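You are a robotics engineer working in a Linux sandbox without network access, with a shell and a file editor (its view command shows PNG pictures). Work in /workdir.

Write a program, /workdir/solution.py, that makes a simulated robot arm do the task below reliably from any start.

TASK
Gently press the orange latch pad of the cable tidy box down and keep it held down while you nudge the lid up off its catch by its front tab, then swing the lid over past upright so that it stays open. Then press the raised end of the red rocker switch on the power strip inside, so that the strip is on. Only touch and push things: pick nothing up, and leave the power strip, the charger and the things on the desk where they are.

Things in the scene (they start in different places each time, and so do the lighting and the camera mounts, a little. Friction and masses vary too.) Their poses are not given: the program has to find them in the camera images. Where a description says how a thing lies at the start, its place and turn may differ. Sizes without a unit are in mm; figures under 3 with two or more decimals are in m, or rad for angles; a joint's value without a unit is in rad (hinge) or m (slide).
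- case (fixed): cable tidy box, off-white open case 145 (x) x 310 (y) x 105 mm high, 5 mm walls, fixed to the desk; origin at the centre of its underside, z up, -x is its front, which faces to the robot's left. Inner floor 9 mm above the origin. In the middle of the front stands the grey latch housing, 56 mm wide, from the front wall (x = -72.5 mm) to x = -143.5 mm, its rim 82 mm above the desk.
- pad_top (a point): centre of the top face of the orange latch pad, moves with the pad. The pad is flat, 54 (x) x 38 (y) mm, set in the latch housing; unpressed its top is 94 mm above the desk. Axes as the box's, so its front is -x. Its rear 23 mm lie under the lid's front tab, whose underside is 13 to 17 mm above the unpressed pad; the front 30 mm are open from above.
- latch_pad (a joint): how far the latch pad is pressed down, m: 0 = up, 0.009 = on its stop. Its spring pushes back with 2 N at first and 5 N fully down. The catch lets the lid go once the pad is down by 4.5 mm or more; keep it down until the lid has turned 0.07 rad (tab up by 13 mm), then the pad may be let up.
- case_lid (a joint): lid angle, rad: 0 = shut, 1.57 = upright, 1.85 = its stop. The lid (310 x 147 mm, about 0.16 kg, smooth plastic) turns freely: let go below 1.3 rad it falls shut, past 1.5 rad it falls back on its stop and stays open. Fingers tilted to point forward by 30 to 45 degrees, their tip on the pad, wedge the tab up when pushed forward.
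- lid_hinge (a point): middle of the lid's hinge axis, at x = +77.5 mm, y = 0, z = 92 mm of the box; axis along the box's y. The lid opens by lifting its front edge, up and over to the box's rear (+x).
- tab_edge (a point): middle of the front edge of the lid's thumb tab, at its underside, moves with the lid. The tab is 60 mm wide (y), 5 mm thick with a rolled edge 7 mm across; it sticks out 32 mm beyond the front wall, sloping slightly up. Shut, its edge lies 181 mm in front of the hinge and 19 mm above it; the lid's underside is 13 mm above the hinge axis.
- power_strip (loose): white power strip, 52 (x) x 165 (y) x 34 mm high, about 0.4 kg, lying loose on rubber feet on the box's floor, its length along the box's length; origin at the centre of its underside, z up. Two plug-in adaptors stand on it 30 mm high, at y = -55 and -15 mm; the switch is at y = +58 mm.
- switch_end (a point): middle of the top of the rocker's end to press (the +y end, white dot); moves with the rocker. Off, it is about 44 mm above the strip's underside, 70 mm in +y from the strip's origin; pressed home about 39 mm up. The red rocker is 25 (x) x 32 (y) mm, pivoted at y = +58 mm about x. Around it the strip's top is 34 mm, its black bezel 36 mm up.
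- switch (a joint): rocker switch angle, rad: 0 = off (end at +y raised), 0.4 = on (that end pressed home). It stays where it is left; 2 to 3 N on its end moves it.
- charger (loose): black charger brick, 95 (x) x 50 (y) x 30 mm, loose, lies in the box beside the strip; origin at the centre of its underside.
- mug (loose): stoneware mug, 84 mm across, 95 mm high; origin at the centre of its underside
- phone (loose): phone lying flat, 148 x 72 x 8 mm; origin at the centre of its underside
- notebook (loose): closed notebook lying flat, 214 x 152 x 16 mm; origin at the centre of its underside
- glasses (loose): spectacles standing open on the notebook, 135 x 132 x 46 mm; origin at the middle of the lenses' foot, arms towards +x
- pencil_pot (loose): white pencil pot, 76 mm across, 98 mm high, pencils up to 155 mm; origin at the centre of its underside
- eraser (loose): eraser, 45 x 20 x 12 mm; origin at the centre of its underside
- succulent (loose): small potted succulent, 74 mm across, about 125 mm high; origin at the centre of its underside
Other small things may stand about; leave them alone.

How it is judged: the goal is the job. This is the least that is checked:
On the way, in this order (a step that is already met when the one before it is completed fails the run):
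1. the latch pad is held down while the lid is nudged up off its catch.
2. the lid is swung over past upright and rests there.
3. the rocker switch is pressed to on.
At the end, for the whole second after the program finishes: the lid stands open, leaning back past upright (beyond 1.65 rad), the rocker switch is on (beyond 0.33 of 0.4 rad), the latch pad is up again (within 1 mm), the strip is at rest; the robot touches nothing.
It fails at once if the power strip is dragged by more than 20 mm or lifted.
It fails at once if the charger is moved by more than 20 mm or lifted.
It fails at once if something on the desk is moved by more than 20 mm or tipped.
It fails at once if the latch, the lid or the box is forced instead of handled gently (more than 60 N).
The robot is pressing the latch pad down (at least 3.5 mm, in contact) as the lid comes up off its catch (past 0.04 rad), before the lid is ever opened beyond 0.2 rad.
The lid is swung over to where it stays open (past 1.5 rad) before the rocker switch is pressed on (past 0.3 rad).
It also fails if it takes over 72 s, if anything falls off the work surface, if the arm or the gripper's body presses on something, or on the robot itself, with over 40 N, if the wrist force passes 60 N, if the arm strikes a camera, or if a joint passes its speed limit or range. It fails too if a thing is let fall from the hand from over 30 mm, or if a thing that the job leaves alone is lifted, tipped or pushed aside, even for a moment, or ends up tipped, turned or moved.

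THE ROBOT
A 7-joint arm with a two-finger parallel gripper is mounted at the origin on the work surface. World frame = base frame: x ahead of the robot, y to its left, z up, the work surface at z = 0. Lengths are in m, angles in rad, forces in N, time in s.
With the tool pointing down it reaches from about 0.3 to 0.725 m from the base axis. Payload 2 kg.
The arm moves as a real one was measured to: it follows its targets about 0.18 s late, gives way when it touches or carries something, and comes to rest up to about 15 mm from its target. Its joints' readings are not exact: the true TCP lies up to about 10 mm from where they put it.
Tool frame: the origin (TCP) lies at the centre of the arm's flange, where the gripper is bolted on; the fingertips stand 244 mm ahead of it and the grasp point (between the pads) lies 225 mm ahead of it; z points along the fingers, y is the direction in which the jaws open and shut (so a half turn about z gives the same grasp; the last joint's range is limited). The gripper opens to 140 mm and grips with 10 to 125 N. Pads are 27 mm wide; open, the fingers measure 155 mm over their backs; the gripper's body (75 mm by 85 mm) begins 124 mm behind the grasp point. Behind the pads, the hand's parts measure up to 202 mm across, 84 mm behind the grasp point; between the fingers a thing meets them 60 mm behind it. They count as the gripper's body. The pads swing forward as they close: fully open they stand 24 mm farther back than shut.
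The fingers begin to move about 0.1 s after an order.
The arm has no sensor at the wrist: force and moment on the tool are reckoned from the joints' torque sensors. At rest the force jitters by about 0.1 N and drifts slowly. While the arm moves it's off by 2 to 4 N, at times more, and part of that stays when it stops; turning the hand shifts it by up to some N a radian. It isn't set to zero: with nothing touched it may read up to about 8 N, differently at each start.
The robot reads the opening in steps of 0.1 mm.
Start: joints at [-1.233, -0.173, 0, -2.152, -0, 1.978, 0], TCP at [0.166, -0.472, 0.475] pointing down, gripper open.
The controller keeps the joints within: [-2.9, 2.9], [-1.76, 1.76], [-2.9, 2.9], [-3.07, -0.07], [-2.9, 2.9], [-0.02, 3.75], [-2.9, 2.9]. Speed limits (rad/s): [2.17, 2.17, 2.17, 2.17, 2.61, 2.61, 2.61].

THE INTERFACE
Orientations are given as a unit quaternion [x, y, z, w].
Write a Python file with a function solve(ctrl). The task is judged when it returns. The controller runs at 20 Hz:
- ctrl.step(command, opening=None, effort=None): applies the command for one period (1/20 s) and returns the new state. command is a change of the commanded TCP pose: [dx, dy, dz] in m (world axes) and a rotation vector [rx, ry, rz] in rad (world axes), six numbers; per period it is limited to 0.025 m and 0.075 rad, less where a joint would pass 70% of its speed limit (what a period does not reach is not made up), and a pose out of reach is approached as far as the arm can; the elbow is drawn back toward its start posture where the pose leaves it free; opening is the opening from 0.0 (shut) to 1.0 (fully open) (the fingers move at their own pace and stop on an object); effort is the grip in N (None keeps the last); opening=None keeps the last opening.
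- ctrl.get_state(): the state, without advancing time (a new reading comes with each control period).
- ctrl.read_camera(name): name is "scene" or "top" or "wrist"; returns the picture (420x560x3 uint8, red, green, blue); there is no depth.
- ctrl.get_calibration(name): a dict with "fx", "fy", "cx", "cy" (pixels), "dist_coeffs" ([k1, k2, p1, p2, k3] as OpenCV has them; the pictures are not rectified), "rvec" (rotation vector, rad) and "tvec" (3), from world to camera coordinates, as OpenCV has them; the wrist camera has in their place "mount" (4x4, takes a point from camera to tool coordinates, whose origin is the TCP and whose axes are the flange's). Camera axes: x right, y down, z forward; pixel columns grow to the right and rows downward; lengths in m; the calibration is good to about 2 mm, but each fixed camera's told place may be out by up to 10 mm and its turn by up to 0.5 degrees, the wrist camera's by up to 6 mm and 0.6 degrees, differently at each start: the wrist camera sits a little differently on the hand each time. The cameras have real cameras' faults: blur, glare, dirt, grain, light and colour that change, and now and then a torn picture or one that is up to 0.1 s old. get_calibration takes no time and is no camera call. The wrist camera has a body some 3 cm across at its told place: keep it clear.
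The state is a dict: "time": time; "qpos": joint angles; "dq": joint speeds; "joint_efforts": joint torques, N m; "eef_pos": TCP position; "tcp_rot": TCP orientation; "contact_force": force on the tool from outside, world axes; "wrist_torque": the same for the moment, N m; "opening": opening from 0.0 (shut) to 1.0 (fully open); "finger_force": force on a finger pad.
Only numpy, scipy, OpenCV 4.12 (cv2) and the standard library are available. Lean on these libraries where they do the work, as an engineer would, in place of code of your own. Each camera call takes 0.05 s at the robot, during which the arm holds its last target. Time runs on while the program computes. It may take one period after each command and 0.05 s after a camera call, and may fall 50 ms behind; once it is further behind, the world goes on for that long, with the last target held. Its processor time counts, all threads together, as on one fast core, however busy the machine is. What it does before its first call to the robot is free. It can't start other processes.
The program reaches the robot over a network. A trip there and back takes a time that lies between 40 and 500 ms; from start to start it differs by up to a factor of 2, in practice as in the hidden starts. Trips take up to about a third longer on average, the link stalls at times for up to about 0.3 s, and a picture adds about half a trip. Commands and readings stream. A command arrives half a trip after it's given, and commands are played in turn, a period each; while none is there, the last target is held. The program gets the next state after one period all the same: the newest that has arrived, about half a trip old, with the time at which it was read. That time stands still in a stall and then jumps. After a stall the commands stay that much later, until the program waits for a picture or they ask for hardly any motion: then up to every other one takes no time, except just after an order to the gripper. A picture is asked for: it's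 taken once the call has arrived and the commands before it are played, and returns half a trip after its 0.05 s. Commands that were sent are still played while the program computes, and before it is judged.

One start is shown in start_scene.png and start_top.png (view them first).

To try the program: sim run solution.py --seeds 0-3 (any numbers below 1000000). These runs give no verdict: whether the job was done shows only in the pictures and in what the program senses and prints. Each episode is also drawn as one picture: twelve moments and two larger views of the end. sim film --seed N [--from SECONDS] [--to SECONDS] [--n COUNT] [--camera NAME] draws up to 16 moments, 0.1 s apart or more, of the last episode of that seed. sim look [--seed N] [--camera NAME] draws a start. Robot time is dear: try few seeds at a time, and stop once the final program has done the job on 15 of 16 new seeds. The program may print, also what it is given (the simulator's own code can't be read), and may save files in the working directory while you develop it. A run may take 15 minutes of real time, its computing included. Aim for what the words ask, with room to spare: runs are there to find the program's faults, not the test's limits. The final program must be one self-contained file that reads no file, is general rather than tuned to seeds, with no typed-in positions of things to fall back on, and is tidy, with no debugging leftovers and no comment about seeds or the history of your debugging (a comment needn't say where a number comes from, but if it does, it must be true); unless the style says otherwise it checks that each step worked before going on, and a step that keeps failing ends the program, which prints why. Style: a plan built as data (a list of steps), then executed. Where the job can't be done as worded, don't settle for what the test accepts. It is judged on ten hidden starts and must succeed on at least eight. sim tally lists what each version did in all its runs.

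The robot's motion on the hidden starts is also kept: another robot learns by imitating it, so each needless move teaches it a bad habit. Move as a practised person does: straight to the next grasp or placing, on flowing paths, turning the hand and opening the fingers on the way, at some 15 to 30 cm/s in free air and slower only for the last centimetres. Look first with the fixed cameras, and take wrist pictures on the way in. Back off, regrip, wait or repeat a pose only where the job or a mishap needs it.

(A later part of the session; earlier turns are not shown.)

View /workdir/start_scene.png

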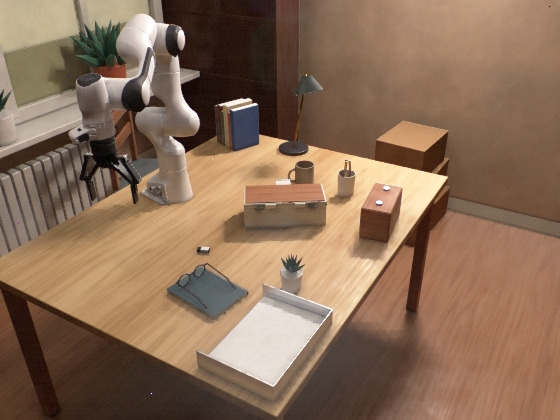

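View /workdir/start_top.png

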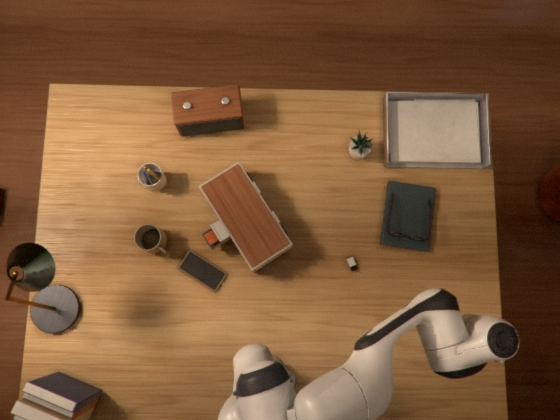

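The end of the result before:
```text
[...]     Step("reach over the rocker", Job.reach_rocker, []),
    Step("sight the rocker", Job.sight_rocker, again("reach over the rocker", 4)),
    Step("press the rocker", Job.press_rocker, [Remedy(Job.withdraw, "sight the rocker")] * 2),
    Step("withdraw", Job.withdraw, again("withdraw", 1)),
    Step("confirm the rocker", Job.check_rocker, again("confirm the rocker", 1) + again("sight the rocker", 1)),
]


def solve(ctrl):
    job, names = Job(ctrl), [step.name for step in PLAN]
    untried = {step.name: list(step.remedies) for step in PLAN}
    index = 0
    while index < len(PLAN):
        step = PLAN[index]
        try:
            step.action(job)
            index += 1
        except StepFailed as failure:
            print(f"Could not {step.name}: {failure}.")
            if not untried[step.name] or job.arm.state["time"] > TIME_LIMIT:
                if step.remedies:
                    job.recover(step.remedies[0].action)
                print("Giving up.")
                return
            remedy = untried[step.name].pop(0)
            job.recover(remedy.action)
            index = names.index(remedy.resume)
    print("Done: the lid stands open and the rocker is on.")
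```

```bash
cd /workdir && cat -n solution.py | sed -n 1,380p
```

```bash
cd /workdir && cat -n solution.py | sed -n 380,760p; sim tally
```

```text
     1	"""Open the cable tidy box and switch on the power strip inside.
     2	
     3	The shut fingers, tilted forward with one above the other, press the latch pad to its stop and slide
     4	under the lid's tab. Rubber on the tab can lock a plain wedge, so the jaws then part a little: the
     5	lower finger keeps the pad down while the upper one nudges the tab up. The upper finger carries the
     6	lid over, and the shut fingers press the rocker.
     7	
     8	Points are in the box's frame unless said otherwise. An arm pose is [x, y, z, heading, tilt]: the
     9	place between the fingertips in the world, and the fingers' tilt from straight down towards the heading.
    10	"""
    11	import copy
    12	from collections import deque, namedtuple
    13	
    14	import cv2
    15	import numpy as np
    16	from scipy.optimize import brentq, least_squares
    17	from scipy.spatial.transform import Rotation as Rot
    18	
    19	cv2.setNumThreads(1)
    20	MM = 1e-3
    21	
    22	# The robot
    23	DT = 0.05
    24	ARM_LAG = 0.18
    25	STIFFNESS = 800.0                            # N/m at the fingertips, roughly
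    26	FORCE_LIMIT = 30.0
    27	TIP = np.array([0, 0, 244]) * MM             # tool frame
    28	STROKE = 140 * MM
    29	FINGER_THICKNESS = 7.5 * MM
    30	FINGER_WIDTH = 27 * MM
    31	UPPER, LOWER = 1, -1
    32	
    33	# The box and the switch
    34	HINGE = np.array([77.5, 0, 92]) * MM
    35	TAB_ROLL = np.array([-101, 0, 114.5]) * MM   # axis of the tab's rolled edge, lid shut
    36	TAB_ROLL_RADIUS = 3.5 * MM
    37	PAD_UP, PAD_DOWN = 94 * MM, 85 * MM
    38	INNER_HALF = np.array([67.5, 150]) * MM
    39	LID_STOP = 1.85
    40	ROCKER_HEIGHT = 50.5 * MM                    # its top, over the pivot
    41	
    42	# How the job is done
    43	TILT = np.radians(45)
    44	LANDING = np.array([-119 * MM, 0, PAD_UP])   # where the lower fingertip meets the pad
    45	UNDER_TAB = -112 * MM                        # how far it slides before the jaws part
    46	PAD_FORCE = 8.0
    47	LID_FREE = 0.11                              # rad; the catch is cleared at 0.07
    48	SWING_RADIUS = 164 * MM                      # of the upper fingertip about the hinge: under the tab
    49	SWING_END = 1.82                             # its angle there once the lid leans back, short of the stop
    50	ROCKER_LEVER = 9.0 * MM                      # from the pivot to the near side of the fingertips
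    51	ROCKER_FORCE = 9.0
    52	HOVER = 140 * MM                             # height of the fingertips for looking into the box
    53	TIME_LIMIT = 55.0                            # no new try after this
    54	
    55	# Vision
    56	ROCKER_SCORE = 0.11
    57	CLOSE_UP_CELL = 0.25 * MM
    58	DOT_SHIFT_ON = 1.0 * MM                      # switching on moves the dot by nearly twice this
    59	
    60	# How the hand stands to press the rocker; half_length is that of the shut fingertips along the strip.
    61	Stance = namedtuple("Stance", "turn tilt half_length")
    62	IN_THE_CLEAR = Stance(0.0, 0.0, FINGER_WIDTH / 2)
    63	BY_THE_WALL = Stance(-np.pi / 2, -0.1, FINGER_THICKNESS)  # thin side on, leaning away from the end wall
    64	
    65	
    66	class StepFailed(Exception):
    67	    pass
    68	
    69	
    70	# ---------------------------------------------------------------- geometry
    71	
    72	class Frame:
    73	    """A rigid transform: frame(points) takes points from this frame to its parent."""
    74	
    75	    def __init__(self, rot, pos):
    76	        self.rot, self.pos = rot, np.asarray(pos, float)
    77	
    78	    @classmethod
    79	    def upright(cls, pos, yaw=0.0):
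    80	        return cls(Rot.from_euler("z", yaw), pos)
    81	
    82	    def __call__(self, points):
    83	        return self.rot.apply(points) + self.pos
    84	
    85	    def __mul__(self, other):
    86	        return Frame(self.rot * other.rot, self(other.pos))
    87	
    88	    def inv(self):
    89	        return Frame(self.rot.inv(), -self.rot.inv().apply(self.pos))
    90	
    91	    def nudged(self, change):
    92	        """The frame shifted by change[:3] and turned by change[3:], in its own axes."""
    93	        return self * Frame(Rot.from_rotvec(change[3:]), change[:3])
    94	
    95	    @property
    96	    def yaw(self):
    97	        x = self.rot.apply([1, 0, 0])
    98	        return np.arctan2(x[1], x[0])
    99	
   100	
   101	def hand(heading, tilt):
   102	    """Tool orientation with the jaws' direction (+y: the upper finger) in the plane of the tilt."""
   103	    return Rot.from_euler("ZYZ", [heading, np.pi - tilt, np.pi / 2])
   104	
   105	
   106	def bezier(*knots, n=60):
   107	    u = np.linspace(0, 1, n)[:, None, None]
   108	    points = np.tile(np.array(knots, float), (n, 1, 1))
   109	    while points.shape[1] > 1:
   110	        points = (1 - u) * points[:, :-1] + u * points[:, 1:]
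   111	    return points[:, 0]
   112	
   113	
   114	def about_hinge(point, angle):
   115	    return HINGE + Rot.from_euler("y", angle).apply(point - HINGE)
   116	
   117	
   118	# ---------------------------------------------------------------- vision
   119	
   120	class Lens:
   121	    def __init__(self, cal):
   122	        self.matrix = np.array([[cal["fx"], 0, cal["cx"]], [0, cal["fy"], cal["cy"]], [0, 0, 1]])
   123	        self.dist = np.asarray(cal["dist_coeffs"], float)
   124	
   125	    def project(self, points):
   126	        return cv2.projectPoints(points, np.zeros(3), np.zeros(3), self.matrix, self.dist)[0][:, 0]
   127	
   128	    def plan_view(self, image, plane, size, cell):
   129	        """The picture redrawn in cells on the xy plane of `plane`, a frame in camera coordinates."""
   130	        axes = plane.rot.as_matrix()
   131	        to_cells = np.linalg.inv(np.c_[axes[:, 0] * cell, axes[:, 1] * cell, plane.pos])
   132	        maps = cv2.initUndistortRectifyMap(self.matrix, self.dist, to_cells, np.eye(3), size, cv2.CV_32FC1)
   133	        return cv2.remap(image, *maps, cv2.INTER_LINEAR, borderMode=cv2.BORDER_REPLICATE).astype(np.float32)
   134	
   135	
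   136	def band_pass(image):
   137	    return cv2.GaussianBlur(image, (0, 0), 0.7) - cv2.GaussianBlur(image, (0, 0), 3)
   138	
   139	
   140	def match_box(image, cal):
   141	    """The box's frame from the top picture, by the lid's pale rim, the tab and the pad; and the match's score."""
   142	    cell, side = 3 * MM, 121
   143	    corner = np.array([0.10, -0.54, 0.108])  # of the searched part of the desk, at the lid's height
   144	    plane = Frame(Rot.from_rotvec(cal["rvec"]), cal["tvec"]) * Frame.upright(corner)
   145	    view = np.log(Lens(cal).plan_view(image, plane, (290, 340), cell) + 12)
   146	    pale = band_pass(view[..., 2] - 0.5 * view[..., 0])
   147	    pale /= np.sqrt(cv2.GaussianBlur(pale * pale, (0, 0), 6) + 0.02 ** 2)
   148	
   149	    drawing, mid = np.zeros((3 * side, 3 * side), np.float32), 3 * side // 2
   150	    for x0, x1, half, paleness in [(-74, 73, 155, 1), (-69, 68, 150, -0.1), (-104, -74, 30, 1), (-134, -105, 19, -1)]:
   151	        drawing[mid - half:mid + half + 1, mid + x0:mid + x1 + 1] = paleness
   152	    pattern = band_pass(cv2.resize(drawing, (side, side), interpolation=cv2.INTER_AREA))
   153	    pattern /= np.linalg.norm(pattern) * np.sqrt(np.count_nonzero(np.abs(pattern) > 0.05))
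   154	
   155	    matches = []
   156	    for degrees in np.arange(-140, -20, 2.5):  # the front faces the robot's left
   157	        turn = cv2.getRotationMatrix2D((side // 2, side // 2), -degrees, 1)
   158	        scores = cv2.matchTemplate(pale, cv2.warpAffine(pattern, turn, (side, side)), cv2.TM_CCORR)
   159	        _, score, _, place = cv2.minMaxLoc(scores)
   160	        matches.append((score, place, degrees))
   161	    score, place, degrees = max(matches)
   162	    xy = corner[:2] + (np.array(place) + side // 2) * cell
   163	    return Frame.upright([*xy, 0], np.radians(degrees)), score
   164	
   165	
   166	def match_rocker(image, lens, box_in_camera):
   167	    """The middle of the reddest rocker-sized patch inside the box, and how much redder it is than its border."""
   168	    corner = np.r_[-INNER_HALF, ROCKER_HEIGHT]
   169	    size = tuple(round(n) for n in 2 * INNER_HALF / MM)
   170	    view = lens.plan_view(image, box_in_camera * Frame.upright(corner), size, MM)
   171	    red = (view[..., 0] - view[..., 1]) / (view[..., 0] + view[..., 1] + 20)
   172	    patch, wider = cv2.blur(red, (25, 31)), cv2.blur(red, (37, 43))
   173	    border = (wider * 37 * 43 - patch * 25 * 31) / (37 * 43 - 25 * 31)
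   174	    _, score, _, place = cv2.minMaxLoc(patch - border)
   175	    return corner + np.r_[place, 0] * MM, score
   176	
   177	
   178	def close_up(image, lens, rocker_in_camera):
   179	    """The rocker and the socket beside it from above, in green light: x from -25, y from -65 mm."""
   180	    plane = rocker_in_camera * Frame.upright([-25 * MM, -65 * MM, -3 * MM])
   181	    return lens.plan_view(image, plane, (200, 370), CLOSE_UP_CELL)[..., 1]
   182	
   183	
   184	def dot_shift(before, after):
   185	    """How far the rocker's white dot has moved along the strip, against the socket, between two close-ups."""
   186	    def shift(rows, columns, reach=32):
   187	        around = after[rows[0] - reach:rows[1] + reach, columns[0] - reach:columns[1] + reach]
   188	        scores = cv2.matchTemplate(around, before[slice(*rows), slice(*columns)], cv2.TM_CCOEFF_NORMED)
   189	        return cv2.minMaxLoc(scores)[3][1] * CLOSE_UP_CELL
   190	
   191	    return shift((278, 324), (72, 128)) - shift((50, 200), (34, 166))
   192	
   193	
   194	def woodiness(image, lens, points):
   195	    """How much redder than blue the picture is at these points of the camera's frame."""
   196	    pixels = np.clip(lens.project(points).round().astype(int), 0, np.array(image.shape[1::-1]) - 1)
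   197	    red, _, blue = image[pixels[:, 1], pixels[:, 0]].astype(float).T
   198	    return np.median((red - blue) / (red + blue + 20))
   199	
   200	
   201	class Outline:
   202	    """Straight edges of a thing, each (from, to, number of samples, colour mix), in mm.
   203	
   204	    Going along an edge in the picture, its mix of red, green and blue is stronger on the left.
   205	    """
   206	
   207	    def __init__(self, *edges):
   208	        self.points = np.vstack([np.linspace(a, b, n) for a, b, n, _ in edges]) * MM
   209	        self.along = np.vstack([np.tile(np.subtract(b, a), (n, 1)) for a, b, n, _ in edges]) * MM / 100
   210	        self.mix = np.vstack([np.tile(mix, (n, 1)) for _, _, n, mix in edges])
   211	
   212	    def within(self, region, lens, pose):
   213	        """The part of the outline that shows inside a polygon of the picture."""
   214	        shows = [cv2.pointPolygonTest(region, tuple(pixel), False) > 0 for pixel in lens.project(pose(self.points))]
   215	        if sum(shows) < 20:
   216	            raise StepFailed("the box is out of the wrist camera's view")
   217	        part = copy.copy(self)
   218	        part.points, part.along, part.mix = self.points[shows], self.along[shows], self.mix[shows]
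   219	        return part
   220	
   221	    def _draw(self, lens, pose):
   222	        pixels = lens.project(pose(self.points))
   223	        along = lens.project(pose(self.points + self.along)) - pixels
   224	        along /= np.linalg.norm(along, axis=1, keepdims=True)
   225	        return pixels, np.c_[along[:, 1], -along[:, 0]]
   226	
   227	    def _contrast(self, image, candidates, normals):
   228	        """The step in colour across the edge, for candidate pixels (sample, candidate, xy)."""
   229	        left, right = (cv2.remap(image, (candidates + side * normals[:, None]).astype(np.float32), None,
   230	                                 cv2.INTER_LINEAR, borderMode=cv2.BORDER_REPLICATE) for side in (1, -1))
   231	        return np.einsum("sck,sk->sc", left - right, self.mix)
   232	
   233	    def fit(self, image, lens, in_camera, spread, reach):
   234	        """Find the change (six numbers, each expected within its spread) that lays the outline, placed at
   235	        in_camera(change), on edges up to `reach` pixels away. Also returns the share of samples that agree."""
   236	        image, spread, change = image.astype(np.float32), np.array(spread), np.zeros(6)
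   237	        pixels, normals = self._draw(lens, in_camera(change))
   238	        shifts = np.mgrid[-reach:reach + 1:2, -reach:reach + 1:2].reshape(2, -1).T
   239	        votes = np.tanh(self._contrast(cv2.GaussianBlur(image, (0, 0), 2.5), pixels[:, None] + shifts, normals) / 8)
   240	        pixels = pixels + shifts[votes.sum(0).argmax()]
   241	        image = cv2.GaussianBlur(image, (0, 0), 1)
   242	
   243	        def misses(c):
   244	            return ((lens.project(in_camera(c)(self.points)) - found) * normals).sum(1)[seen]
   245	
   246	        for radius in (9, 7, 5, 4, 3, 3):
   247	            offsets = np.arange(-radius, radius + 0.1, 0.25)
   248	            contrast = self._contrast(image, pixels[:, None] + offsets[:, None] * normals[:, None], normals)
   249	            best = offsets[contrast.argmax(1)]
   250	            found = pixels + best[:, None] * normals
   251	            seen = (contrast.max(1) > 4) & (np.abs(best) < radius)
   252	            weights = 0.5 / np.hypot(1, 3 * best[seen] / radius)
   253	            change = least_squares(lambda c: np.r_[weights * misses(c), c / spread], change, x_scale=spread,
   254	                                   method="lm", ftol=1e-3).x
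   255	            pixels, normals = self._draw(lens, in_camera(change))
   256	        return change, np.count_nonzero(np.abs(misses(change)) < 1.5) / len(self.points)
   257	
   258	
   259	PALE, BRIGHT, ORANGE, NOT_RED = (0, 0.3, 0.7), (0.33, 0.34, 0.33), (1, 0, -0.6), (-1, 1, 0)
   260	
   261	# The shut box seen from the front: the lid's wooden panel, the tab's edge, the pad's sides.
   262	BOX_OUTLINE = Outline(
   263	    ((72, 140, 117.5), (72, -140, 117.5), 32, PALE),
   264	    ((65, -148.5, 117.5), (-62, -148.5, 117.5), 24, PALE),
   265	    ((-68, -140, 114), (-68, 100, 114), 28, PALE),
   266	    ((0, 151, 117.5), (65, 151, 117.5), 14, PALE),
   267	    ((-103.7, 14, 112.5), (-103.7, -14, 112.5), 16, PALE),
   268	    ((-130, -19.5, 92), (-96, -19.5, 92), 12, ORANGE),
   269	    ((-94, 19.5, 94), (-122, 19.5, 94), 12, ORANGE),
   270	)
   271	# The rim of the open box, inner and outer edges, leaving out the hinges, the latch and the cable notches.
   272	RIM_OUTLINE = Outline(*(
   273	    (a, b, n, mix) if sx * sy > 0 else (b, a, n, mix)
   274	    for sx in (1, -1) for sy in (1, -1)
   275	    for (x0, y0), (x1, y1), n, mix in [((67.5, 145), (67.5, 20), 16, BRIGHT), ((72.5, 100), (72.5, 150), 10, PALE),
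   276	                                       ((26, 150), (63, 150), 8, BRIGHT), ((68, 155), (26, 155), 8, PALE)]
   277	    for a, b in [((sx * x0, sy * y0, 105), (sx * x1, sy * y1, 105))]
   278	))
   279	# The shut fingers and their links, in the tool frame.
   280	FINGER_OUTLINE = Outline(
   281	    ((-12.3, 5.5, 244), (-12.3, -5.5, 244), 8, BRIGHT),
   282	    ((-13.5, 8.8, 196), (-13.5, 7.2, 236), 8, BRIGHT),
   283	    ((-13.5, -7.5, 236), (-13.5, -7.5, 196), 8, BRIGHT),
   284	    ((-17, 14.6, 152), (-17, 13.7, 170), 6, BRIGHT),
   285	    ((-13.5, 44.4, 114.5), (-13.5, 29.8, 161.7), 20, BRIGHT),
   286	    ((-13.5, -30.8, 163), (-13.5, -45, 114.3), 20, BRIGHT),
   287	    ((-13.5, 25.6, 165.5), (-13.5, 22.6, 165), 4, BRIGHT),
   288	    ((-13, -24, 167.8), (-13, -28.5, 168), 4, BRIGHT),
   289	)
   290	# The part of the wrist picture that the shut hand leaves free, in pixels.
   291	PAST_THE_HAND = np.array([(5, 5), (555, 5), (555, 355), (395, 258), (345, 248), (332, 216), (292, 216),
   292	                          (285, 260), (250, 262), (70, 415), (5, 415)], np.float32)
   293	# The rocker's top, about its middle, with the +y end raised.
   294	ROCKER_OUTLINE = Outline(
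   295	    ((12.5, 13, 2.6), (12.5, -13, -2.6), 12, NOT_RED),
   296	    ((10, -16, -3.2), (-10, -16, -3.2), 12, NOT_RED),
   297	    ((-12.5, -13, -2.6), (-12.5, 13, 2.6), 12, NOT_RED),
   298	    ((-10, 15.5, 3.2), (10, 15.5, 3.2), 12, NOT_RED),
   299	)
   300	
   301	
   302	# ---------------------------------------------------------------- motion
   303	
   304	class Arm:
   305	    """Leads the fingertips through poses, trimming away what joint friction leaves of the error."""
   306	
   307	    def __init__(self, ctrl):
   308	        self.ctrl = ctrl
   309	        self.state = ctrl.get_state()
   310	        self.sent = self.tool
   311	        self.pose = np.r_[self.tip, self.tool.yaw - np.pi / 2, 0]
   312	        self.speed = 0.0
   313	        self.gap = 0.0                       # between the fingers, as ordered
   314	        self.trim = np.zeros(3)              # integral part of the correction
   315	        self.push = np.zeros(3)              # proportional part
   316	        self.slack = np.zeros(3)             # left over from leaning on something; fades away
   317	        self.expected = deque([self.tip] * 20, maxlen=20)  # where an arm without friction would have been
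   318	        self.tips = deque([self.tip] * 4, maxlen=4)
   319	        self.forces = deque([self.state["contact_force"]] * 3, maxlen=3)
   320	        self.no_load = self.force
   321	        self.guarded = True
   322	        self.trips = []                      # over the network and back, s
   323	
   324	    @property
   325	    def tool(self):
   326	        return Frame(Rot.from_quat(self.state["tcp_rot"]), self.state["eef_pos"])
   327	
   328	    @property
   329	    def tip(self):
   330	        return self.tool(TIP)
   331	
   332	    @property
   333	    def velocity(self):
   334	        return (self.tips[-1] - self.tips[0]) / (DT * (len(self.tips) - 1))
   335	
   336	    @property
   337	    def force(self):
   338	        return np.mean(self.forces, axis=0)
   339	
   340	    @property
   341	    def load(self):
   342	        return self.force - self.no_load
   343	
   344	    @property
   345	    def delay(self):
   346	        """Periods from a command to the first reading that can show it."""
   347	        return round(np.clip(np.median(self.trips), DT, 0.5) / DT) + 1
   348	
   349	    @property
   350	    def pending(self):
   351	        """The motion that has been ordered and is not in the readings yet."""
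   352	        return self.pose[:3] - self.expected[-self.delay]
   353	
   354	    def _expect(self):
   355	        last = self.expected[-1]
   356	        self.expected.append(last + (self.pose[:3] - last) * DT / (ARM_LAG + DT))
   357	
   358	    def step(self, pose, trim=False):
   359	        self.pose = np.array(pose, float)
   360	        self.slack *= 0.85
   361	        rot = hand(*self.pose[3:])
   362	        goal = Frame(rot, self.pose[:3] + self.trim + self.push + self.slack - rot.apply(TIP))
   363	        command = np.r_[goal.pos - self.sent.pos, (rot * self.sent.rot.inv()).as_rotvec()]
   364	        before = self.state["time"]
   365	        self.state = self.ctrl.step(command, opening=self.gap / STROKE, effort=60)
   366	        self.sent = goal
   367	        self._expect()
   368	        if self.state["time"] <= before:     # the link has stalled
   369	            return
   370	        self.tips.append(self.tip)
   371	        self.forces.append(self.state["contact_force"])
   372	        if trim:
   373	            self._trim()
   374	        if self.guarded and np.linalg.norm(self.load) > FORCE_LIMIT:
   375	            raise StepFailed("the hand met too much resistance")
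   376	
   377	    def _trim(self):
   378	        error = self.expected[-self.delay] - self.tip
   379	        drift = (self.expected[-self.delay] - self.expected[-self.delay - 1]) / DT
   380	        error -= drift * (drift @ error) / (drift @ drift + 0.015 ** 2)  # being late on the path is no error
```

```text
   380	        error -= drift * (drift @ error) / (drift @ drift + 0.015 ** 2)  # being late on the path is no error
   381	        gain = 0.4 / max(self.delay * DT, 0.2) / (1 + drift @ drift / 0.15 ** 2)
   382	        self.trim = np.clip(self.trim + gain * DT * error, -0.025, 0.025)
   383	        self.push += 0.5 * (0.28 * gain * error - self.push)
   384	
   385	    def lean(self, velocity, force):
   386	        """One period in contact: move at `velocity` while coming to press down with `force`."""
   387	        coming = self.load[2] + STIFFNESS * (velocity[2] * (self.delay * DT + ARM_LAG) - self.pending[2])
   388	        rise = np.clip(0.012 * (coming - force), -0.03, 0.02)
   389	        self.speed = 0.0
   390	        self.step(self.pose + np.r_[velocity + [0, 0, rise], 0, 0] * DT)
   391	
   392	    def bottomed(self, force):
   393	        """Whether the fingertips have come to rest on something, pressing with about this force."""
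   394	        return self.load[2] > force - 1.5 and abs(self.velocity[2]) < 0.003
   395	
   396	    def let_go(self):
   397	        """Start the next path from where the fingertips are, and let the pressure on them fade."""
   398	        self.slack += self.pose[:3] + self.trim + self.push - self.tip
   399	        self.pose[:3], self.trim, self.push, self.speed = self.tip, np.zeros(3), np.zeros(3), 0.0
   400	        self.expected.extend([self.tip] * self.expected.maxlen)
   401	
   402	    def follow(self, path, speed, end_speed=0.0, accel=0.6):
   403	        """Yield, period by period, the poses along a path. `speed` may be given for each of its points."""
   404	        change = np.diff(path, axis=0)
   405	        lengths = np.maximum(np.linalg.norm(change[:, :3], axis=1), 0.25 * np.linalg.norm(change[:, 3:], axis=1))
   406	        lengths += 1e-9
   407	        v = np.ones(len(path)) * speed
   408	        v[0], v[-1] = min(self.speed, v[0]), end_speed
   409	        for i in range(1, len(v)):
   410	            v[i] = min(v[i], np.sqrt(v[i - 1] ** 2 + 2 * accel * lengths[i - 1]))
   411	        for i in reversed(range(len(v) - 1)):
   412	            v[i] = min(v[i], np.sqrt(v[i + 1] ** 2 + 2 * accel * lengths[i]))
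   413	        times = np.r_[0, np.cumsum(2 * lengths / (v[:-1] + v[1:]))]
   414	        for t in np.linspace(0, times[-1], int(np.ceil(times[-1] / DT)) + 1)[1:]:
   415	            self.speed = np.interp(t, times, v)
   416	            yield np.array([np.interp(t, times, column) for column in path.T])
   417	
   418	    def move(self, path, speed, end_speed=0.0, trim=False):
   419	        """Follow a path in free air; the force reading near its end is taken as no load."""
   420	        readings = deque(maxlen=8)
   421	        for pose in self.follow(path, speed, end_speed):
   422	            self.step(pose, trim)
   423	            readings.append(self.state["contact_force"])
   424	        self.no_load = np.median(readings, axis=0)
   425	
   426	    def settle(self):
   427	        """Let the hand catch up with its target, so that a picture and the joints' readings agree."""
   428	        for _ in range(20):
   429	            rot, time = self.tool.rot, self.state["time"]
   430	            self.step(self.pose)
   431	            turned = (self.tool.rot * rot.inv()).magnitude()
   432	            if np.linalg.norm(self.velocity) < 0.03 and turned < 0.1 * (self.state["time"] - time):
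   433	                break
   434	
   435	    def picture(self, camera):
   436	        """A picture, and the tool's frame when it was taken: between the readings before and after it."""
   437	        before, earlier = self.state["time"], self.tool
   438	        image = self.ctrl.read_camera(camera)
   439	        self.state = self.ctrl.get_state()
   440	        moved = earlier.inv() * self.tool
   441	        waited = self.state["time"] - before
   442	        self.trips.append((waited - DT) / (1.5 if before > 0 else 1.0))
   443	        for _ in range(round(waited / DT)):
   444	            self._expect()
   445	        self.tips.extend([self.tip] * self.tips.maxlen)
   446	        return image, earlier.nudged(0.7 * np.r_[moved.pos, moved.rot.as_rotvec()])
   447	
   448	
   449	# ---------------------------------------------------------------- the job
   450	
   451	class Job:
   452	    """The steps of the job. Each raises StepFailed if it did not work."""
   453	
   454	    def __init__(self, ctrl):
   455	        self.ctrl, self.arm = ctrl, Arm(ctrl)
   456	        cal = ctrl.get_calibration("wrist")
   457	        self.lens = Lens(cal)
   458	        self.told_mount = self.mount = Frame(Rot.from_matrix(cal["mount"][:3, :3]), cal["mount"][:3, 3])
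   459	        self.box = None                      # in the world
   460	        self.rocker = None                   # in the box; +y is the end to press
   461	        self.aim = None                      # in the box: where to look for the rocker
   462	        self.stance = None
   463	        self.rocker_off = None               # its close-up before it was pressed
   464	
   465	    def pose(self, point, tilt=0.0, finger=0, gap=0.0):
   466	        """The arm pose that puts the outer edge of a finger's tip, or else the tips' middle, at a point."""
   467	        offset = finger * (FINGER_THICKNESS + gap / 2) * np.array([np.cos(tilt), 0, np.sin(tilt)])
   468	        return np.r_[self.box(point - offset), self.box.yaw, tilt]
   469	
   470	    def fingertip(self, finger=0):
   471	        """Where the outer edge of a finger's tip is, or else the tips' middle."""
   472	        offset = finger * (FINGER_THICKNESS + self.arm.state["opening"] * STROKE / 2)
   473	        return self.box.inv()(self.arm.tool(TIP + [0, offset, 0]))
   474	
   475	    def lid_angle(self):
   476	        """How far the lid must have turned for its tab to lie on the upper finger's back; below 0: clear of it."""
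   477	        normal, tip = (self.box.inv() * self.arm.tool).rot.apply([0, 1, 0]), self.fingertip(UPPER)
   478	        return brentq(lambda angle: normal @ (about_hinge(TAB_ROLL, angle) - tip) - TAB_ROLL_RADIUS, -1, 0.9)
   479	
   480	    def refit_box(self, outline, image, tool, anchor, spread, reach):
   481	        """The box's frame fitted to a wrist picture, true at `anchor`; and the share of the outline that agrees."""
   482	        to_camera, anchor = (tool * self.mount).inv(), Frame.upright(anchor)
   483	        guess = self.box * anchor
   484	        outline = outline.within(PAST_THE_HAND, self.lens, to_camera * self.box)
   485	        change, share = outline.fit(image, self.lens, lambda c: to_camera * guess.nudged(c) * anchor.inv(),
   486	                                    spread, reach)
   487	        found = guess.nudged(change)
   488	        return Frame.upright(found.pos, found.yaw) * anchor.inv(), share
   489	
   490	    def find_box(self):
   491	        self.box, score = match_box(self.arm.picture("top")[0], self.ctrl.get_calibration("top"))
   492	        if score < 0.45:
   493	            raise StepFailed("the box is not to be seen from above")
   494	
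   495	    def before_latch(self, distance=0.058):
   496	        return self.pose(LANDING + [-distance, 0, distance], TILT, LOWER)
   497	
   498	    def reach_latch(self):
   499	        """Sweep round in an arc wide enough for the elbow to stay up."""
   500	        start, end = self.arm.pose, self.before_latch()
   501	        outward = start + [0.42, 0, 0, 0.45 * (end - start)[3], 0]
   502	        over = end + [0.15, -0.15, 0.10, 0, -0.3 * TILT]
   503	        self.arm.move(bezier(start, outward, over, end), 0.3)
   504	        self.arm.settle()
   505	
   506	    def sight_latch(self):
   507	        """Place the camera by the fingers in its picture, then the box by the camera."""
   508	        image, tool = self.arm.picture("wrist")
   509	        change, share = FINGER_OUTLINE.fit(image, self.lens, lambda c: self.told_mount.nudged(c).inv(),
   510	                                           [4 * MM] * 3 + [0.005] * 3, reach=16)
   511	        if share < 0.4:
   512	            raise StepFailed("the fingers are not clear in the wrist picture")
   513	        self.mount = self.told_mount.nudged(change)
   514	        box, share = self.refit_box(BOX_OUTLINE, image, tool, LANDING, [0.03, 0.03, 0.01, 0.008, 0.008, 0.06], 44)
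   515	        if share < 0.5:
   516	            raise StepFailed("the box is not clear in the wrist picture")
   517	        self.box = box
   518	
   519	    def press_pad(self):
   520	        """Come in along the fingers, press the pad to its stop and slide under the tab."""
   521	        arm, ahead = self.arm, self.box.rot.apply([1, 0, 0])
   522	        way_in = bezier(arm.pose, self.before_latch(0.035), self.before_latch(0))
   523	        arm.move(way_in, np.linspace(0.10, 0.03, len(way_in)), end_speed=0.03, trim=True)
   524	        for _ in range(100):
   525	            x = self.fingertip(LOWER)[0]
   526	            sliding = x < UNDER_TAB and -arm.load @ ahead < 18
   527	            arm.lean(0.022 * ahead * sliding, PAD_FORCE)
   528	            if not sliding and arm.bottomed(PAD_FORCE):
   529	                break
   530	        else:
   531	            raise StepFailed("the pad's stop was not felt")
   532	        x, _, z = self.fingertip(LOWER)
   533	        if abs(z - PAD_DOWN) > 9 * MM or x < UNDER_TAB - 6 * MM:
   534	            raise StepFailed("the fingertip is not on the pressed pad under the tab")
   535	        self.box = self.box * Frame.upright([0, 0, z - PAD_DOWN])  # the pad's stop gives the true height
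   536	
   537	    def nudge_lid(self):
   538	        """Part the jaws, the hand giving way so that the upper finger rises and the lower one stays down."""
   539	        arm, rate = self.arm, 0.035
   540	        give_way = self.box.rot.apply([-np.cos(TILT), 0, np.sin(TILT)]) * rate / 2
   541	        while self.lid_angle() < LID_FREE:
   542	            if arm.gap > 55 * MM:
   543	                raise StepFailed("the tab did not come up")
   544	            arm.gap += rate * DT
   545	            arm.lean(give_way, PAD_FORCE)
   546	        if self.fingertip(LOWER)[2] > PAD_UP - 4.5 * MM:
   547	            raise StepFailed("the pad came up before the lid was free")
   548	
   549	    def swing_lid(self):
   550	        """Carry the tab over on the upper fingertip, shutting the jaws on the way."""
   551	        arm = self.arm
   552	        arm.let_go()
   553	        x, _, z = self.fingertip(UPPER) - HINGE
   554	        angles = np.linspace(np.arctan2(z, -x), SWING_END, 80)
   555	        # At the end the fingers drift outwards, clear of the lid's hook, so that the lid can fall away.
   556	        radii = np.interp(angles, [angles[0], 0.6, 1.4, SWING_END],
   557	                          [np.hypot(x, z), SWING_RADIUS, SWING_RADIUS, SWING_RADIUS + 13 * MM])
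   558	        gaps = np.interp(angles, [0.4, 1.1], [arm.gap, 0])
   559	        tilts = np.interp(angles, [0.9, SWING_END], [TILT, TILT - 0.15])  # brings the box's inside into view
   560	        path = np.array([[*self.pose(about_hinge(HINGE - [radius, 0, 0], angle), tilt, UPPER, gap), gap]
   561	                         for angle, radius, tilt, gap in zip(angles, radii, tilts, gaps)])
   562	        path[:, :3] += np.outer(np.interp(angles, [angles[0], 0.6], [1, 0]), arm.pose[:3] - path[0, :3])
   563	        for *pose, gap in arm.follow(path, 0.16, accel=0.3):
   564	            arm.gap = gap
   565	            arm.step(pose, trim=True)
   566	            if arm.load[2] < -12:
   567	                raise StepFailed("the lid is still caught")
   568	        arm.settle()
   569	
   570	    def look_inside(self):
   571	        """See that the lid stays open, and where in the box to go next."""
   572	        image, tool = self.arm.picture("wrist")
   573	        box_in_camera = (tool * self.mount).inv() * self.box
   574	        middle, score = match_rocker(image, self.lens, box_in_camera)
   575	        ys = np.linspace(-0.13, -0.04, 10)
   576	        underside = [about_hinge(HINGE + [-r, y, 0.013], LID_STOP) for r in np.linspace(0.11, 0.135, 5) for y in ys]
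   577	        rear_wall = [[INNER_HALF[0], y, z] for z in np.linspace(0.06, 0.09, 5) for y in ys]
   578	        lid, wall = (woodiness(image, self.lens, box_in_camera(points)) for points in (underside, rear_wall))
   579	        if score > ROCKER_SCORE:
   580	            self.aim = Frame.upright(middle)
   581	        elif wall < 0.15 and lid < wall + 0.13:  # both pale, so open: search the end that the hand hides from here
   582	            self.aim = Frame.upright([0, INNER_HALF[1], 0])
   583	        else:
   584	            raise StepFailed("the lid does not stand open")
   585	
   586	    def over(self, rocker, height):
   587	        """The arm pose at this height from which the fingertips bear on the rocker's end and miss the walls."""
   588	        room = INNER_HALF - [20 * MM, self.stance.half_length + 4 * MM]
   589	        xy = np.clip(rocker([0, ROCKER_LEVER + self.stance.half_length, 0])[:2], -room, room)
   590	        return self.pose([*xy, height], self.stance.tilt) + [0, 0, 0, self.stance.turn, 0]
   591	
   592	    def reach_rocker(self):
   593	        self.stance = BY_THE_WALL if INNER_HALF[1] - self.aim.pos[1] < 65 * MM else IN_THE_CLEAR
   594	        start, end = self.arm.pose, self.over(self.aim, HOVER)
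   595	        self.arm.move(bezier(start, start + (end - start) * [0.8, 0.8, 0, 0.5, 0.8], end), 0.28)
   596	        self.arm.settle()
   597	
   598	    def sight_rocker(self):
   599	        """Place the box anew by its rim, then the rocker in the box."""
   600	        image, tool = self.arm.picture("wrist")
   601	        box, share = self.refit_box(RIM_OUTLINE, image, tool, self.aim.pos, [0.01, 0.01, MM / 2, 0.008, 0.008, 0.02], 16)
   602	        if share > 0.4:
   603	            self.box = box
   604	        box_in_camera = (tool * self.mount).inv() * self.box
   605	        middle, score = match_rocker(image, self.lens, box_in_camera)
   606	        if score < ROCKER_SCORE:
   607	            raise StepFailed("no red rocker is to be seen")
   608	        guess = Frame.upright(middle)
   609	        if abs(middle[1] - self.fingertip()[1]) > 60 * MM:
   610	            self.aim = guess
   611	            raise StepFailed("the rocker is elsewhere in the box")
   612	        change, share = ROCKER_OUTLINE.fit(image, self.lens, lambda c: box_in_camera * guess.nudged(c),
   613	                                           [5 * MM, 5 * MM, MM / 4, 0.002, 0.002, 0.05], reach=4)
   614	        if share < 0.6:
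   615	            raise StepFailed("the rocker is not clear in the wrist picture")
   616	        self.aim = self.rocker = guess.nudged(change)
   617	        if self.rocker_off is None:
   618	            self.rocker_off = close_up(image, self.lens, box_in_camera * self.rocker)
   619	
   620	    def press_rocker(self):
   621	        """Press until the rocker's end is felt to be home."""
   622	        arm = self.arm
   623	        way_in = bezier(arm.pose, *(self.over(self.rocker, ROCKER_HEIGHT + above) for above in (0.07, 0.055, 0)))
   624	        arm.move(way_in, np.linspace(0.12, 0.03, len(way_in)), end_speed=0.03, trim=True)
   625	        for _ in range(80):
   626	            arm.lean(np.zeros(3), ROCKER_FORCE)
   627	            if arm.bottomed(ROCKER_FORCE):
   628	                break
   629	        else:
   630	            raise StepFailed("the rocker's stop was not felt")
   631	        across, along, height = self.rocker.inv()(self.fingertip())
   632	        lever = along - self.stance.half_length
   633	        if abs(across) > 12 * MM or not 5 * MM < lever < 17 * MM or not -9 * MM < height < 3 * MM:
   634	            raise StepFailed("the fingertips did not stop on the rocker's end")
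   635	
   636	    def withdraw(self):
   637	        arm = self.arm
   638	        arm.let_go()
   639	        arm.move(bezier(arm.pose, arm.pose + [0, 0, HOVER - self.fingertip()[2], 0, 0]), 0.2)
   640	        arm.settle()
   641	        if self.fingertip()[2] < HOVER - 25 * MM:
   642	            raise StepFailed("the fingers are still in the box")
   643	
   644	    def check_rocker(self):
   645	        image, tool = self.arm.picture("wrist")
   646	        now = close_up(image, self.lens, (tool * self.mount).inv() * self.box * self.rocker)
   647	        if dot_shift(self.rocker_off, now) < DOT_SHIFT_ON:
   648	            raise StepFailed("it does not look tipped over")
   649	
   650	    def recover(self, action):
   651	        """Carry out a remedy with the force guard off: the force that stopped the step takes a moment to fade."""
   652	        self.arm.guarded = False
   653	        action(self)
   654	        self.arm.guarded = True
   655	
   656	    def back_to_latch(self):
   657	        """Draw the fingers back along their length and return to the place before the latch."""
   658	        arm = self.arm
   659	        arm.let_go()
   660	        arm.gap = 0.0
   661	        back = self.pose(self.fingertip() + [-0.05, 0, 0.05], TILT)
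   662	        arm.move(bezier(arm.pose, back, self.before_latch()), 0.15)
   663	        arm.settle()
   664	
   665	    def stay(self):
   666	        """The remedy that needs no move."""
   667	
   668	
   669	# When a step fails, its next remedy is carried out and the plan resumes at the step that the remedy names.
   670	Step = namedtuple("Step", "name action remedies")
   671	Remedy = namedtuple("Remedy", "action resume")
   672	
   673	
   674	def again(step, times):
   675	    return [Remedy(Job.stay, step)] * times
   676	
   677	
   678	FROM_THE_LATCH = [Remedy(Job.back_to_latch, "sight the latch")] * 2
   679	
   680	PLAN = [
   681	    Step("find the box", Job.find_box, again("find the box", 3)),
   682	    Step("reach the latch", Job.reach_latch, []),
   683	    Step("sight the latch", Job.sight_latch, again("sight the latch", 3)),
   684	    Step("press the pad", Job.press_pad, FROM_THE_LATCH),
   685	    Step("nudge the lid off its catch", Job.nudge_lid, FROM_THE_LATCH),
   686	    Step("swing the lid over", Job.swing_lid, FROM_THE_LATCH),
   687	    Step("look inside", Job.look_inside, again("look inside", 1) + FROM_THE_LATCH),
   688	    Step("reach over the rocker", Job.reach_rocker, []),
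   689	    Step("sight the rocker", Job.sight_rocker, again("reach over the rocker", 4)),
   690	    Step("press the rocker", Job.press_rocker, [Remedy(Job.withdraw, "sight the rocker")] * 2),
   691	    Step("withdraw", Job.withdraw, again("withdraw", 1)),
   692	    Step("confirm the rocker", Job.check_rocker, again("confirm the rocker", 1) + again("sight the rocker", 1)),
   693	]
   694	
   695	
   696	def solve(ctrl):
   697	    job, names = Job(ctrl), [step.name for step in PLAN]
   698	    untried = {step.name: list(step.remedies) for step in PLAN}
   699	    index = 0
   700	    while index < len(PLAN):
   701	        step = PLAN[index]
   702	        try:
   703	            step.action(job)
   704	            index += 1
   705	        except StepFailed as failure:
   706	            print(f"Could not {step.name}: {failure}.")
   707	            if not untried[step.name] or job.arm.state["time"] > TIME_LIMIT:
   708	                if step.remedies:
   709	                    job.recover(step.remedies[0].action)
   710	                print("Giving up.")
   711	                return
   712	            remedy = untried[step.name].pop(0)
   713	            job.recover(remedy.action)
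   714	            index = names.index(remedy.resume)
   715	    print("Done: the lid stands open and the rocker is on.")
version 1, dev/probe.py: 1 runs, on seeds 0; peak wrist force 0 N, highest fall 0 mm, largest shift of a thing to be left alone 0 mm
version 2, dev/probe2.py: 2 runs, on seeds 0-1; peak wrist force 1 N, highest fall 0 mm, largest shift of a thing to be left alone 0 mm
version 3, dev/run.py: 1 runs, on seeds 1; peak wrist force 21 N, highest fall 0 mm, largest shift of a thing to be left alone 0 mm
version 4, dev/run.py: 1 runs, on seeds 1; peak wrist force 60 N, highest fall 0 mm, largest shift of a thing to be left alone 0 mm
version 5, dev/run.py: 1 runs, on seeds 1; peak wrist force 22 N, highest fall 0 mm, largest shift of a thing to be left alone 0 mm
version 6, dev/run.py: 1 runs, on seeds 1; peak wrist force 17 N, highest fall 0 mm, largest shift of a thing to be left alone 0 mm
version 7, dev/run.py: 4 runs, on seeds 0,6,9,11; peak wrist force 31 N, highest fall 0 mm, largest shift of a thing to be left alone 3 mm
version 8, dev/run.py: 4 runs, on seeds 0-1,6,9; peak wrist force 12 N, highest fall 0 mm, largest shift of a thing to be left alone 0 mm
version 9, dev/run.py: 4 runs, on seeds 2-5; peak wrist force 14 N, highest fall 0 mm, largest shift of a thing to be left alone 0 mm
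version 10, dev/run.py: 4 runs, on seeds 7-8,10-11; peak wrist force 14 N, highest fall 0 mm, largest shift of a thing to be left alone 0 mm
version 11, dev/run.py: 1 runs, on seeds 7; peak wrist force 27 N, highest fall 0 mm, largest shift of a thing to be left alone 0 mm
The program as it stands hasn't run.
```

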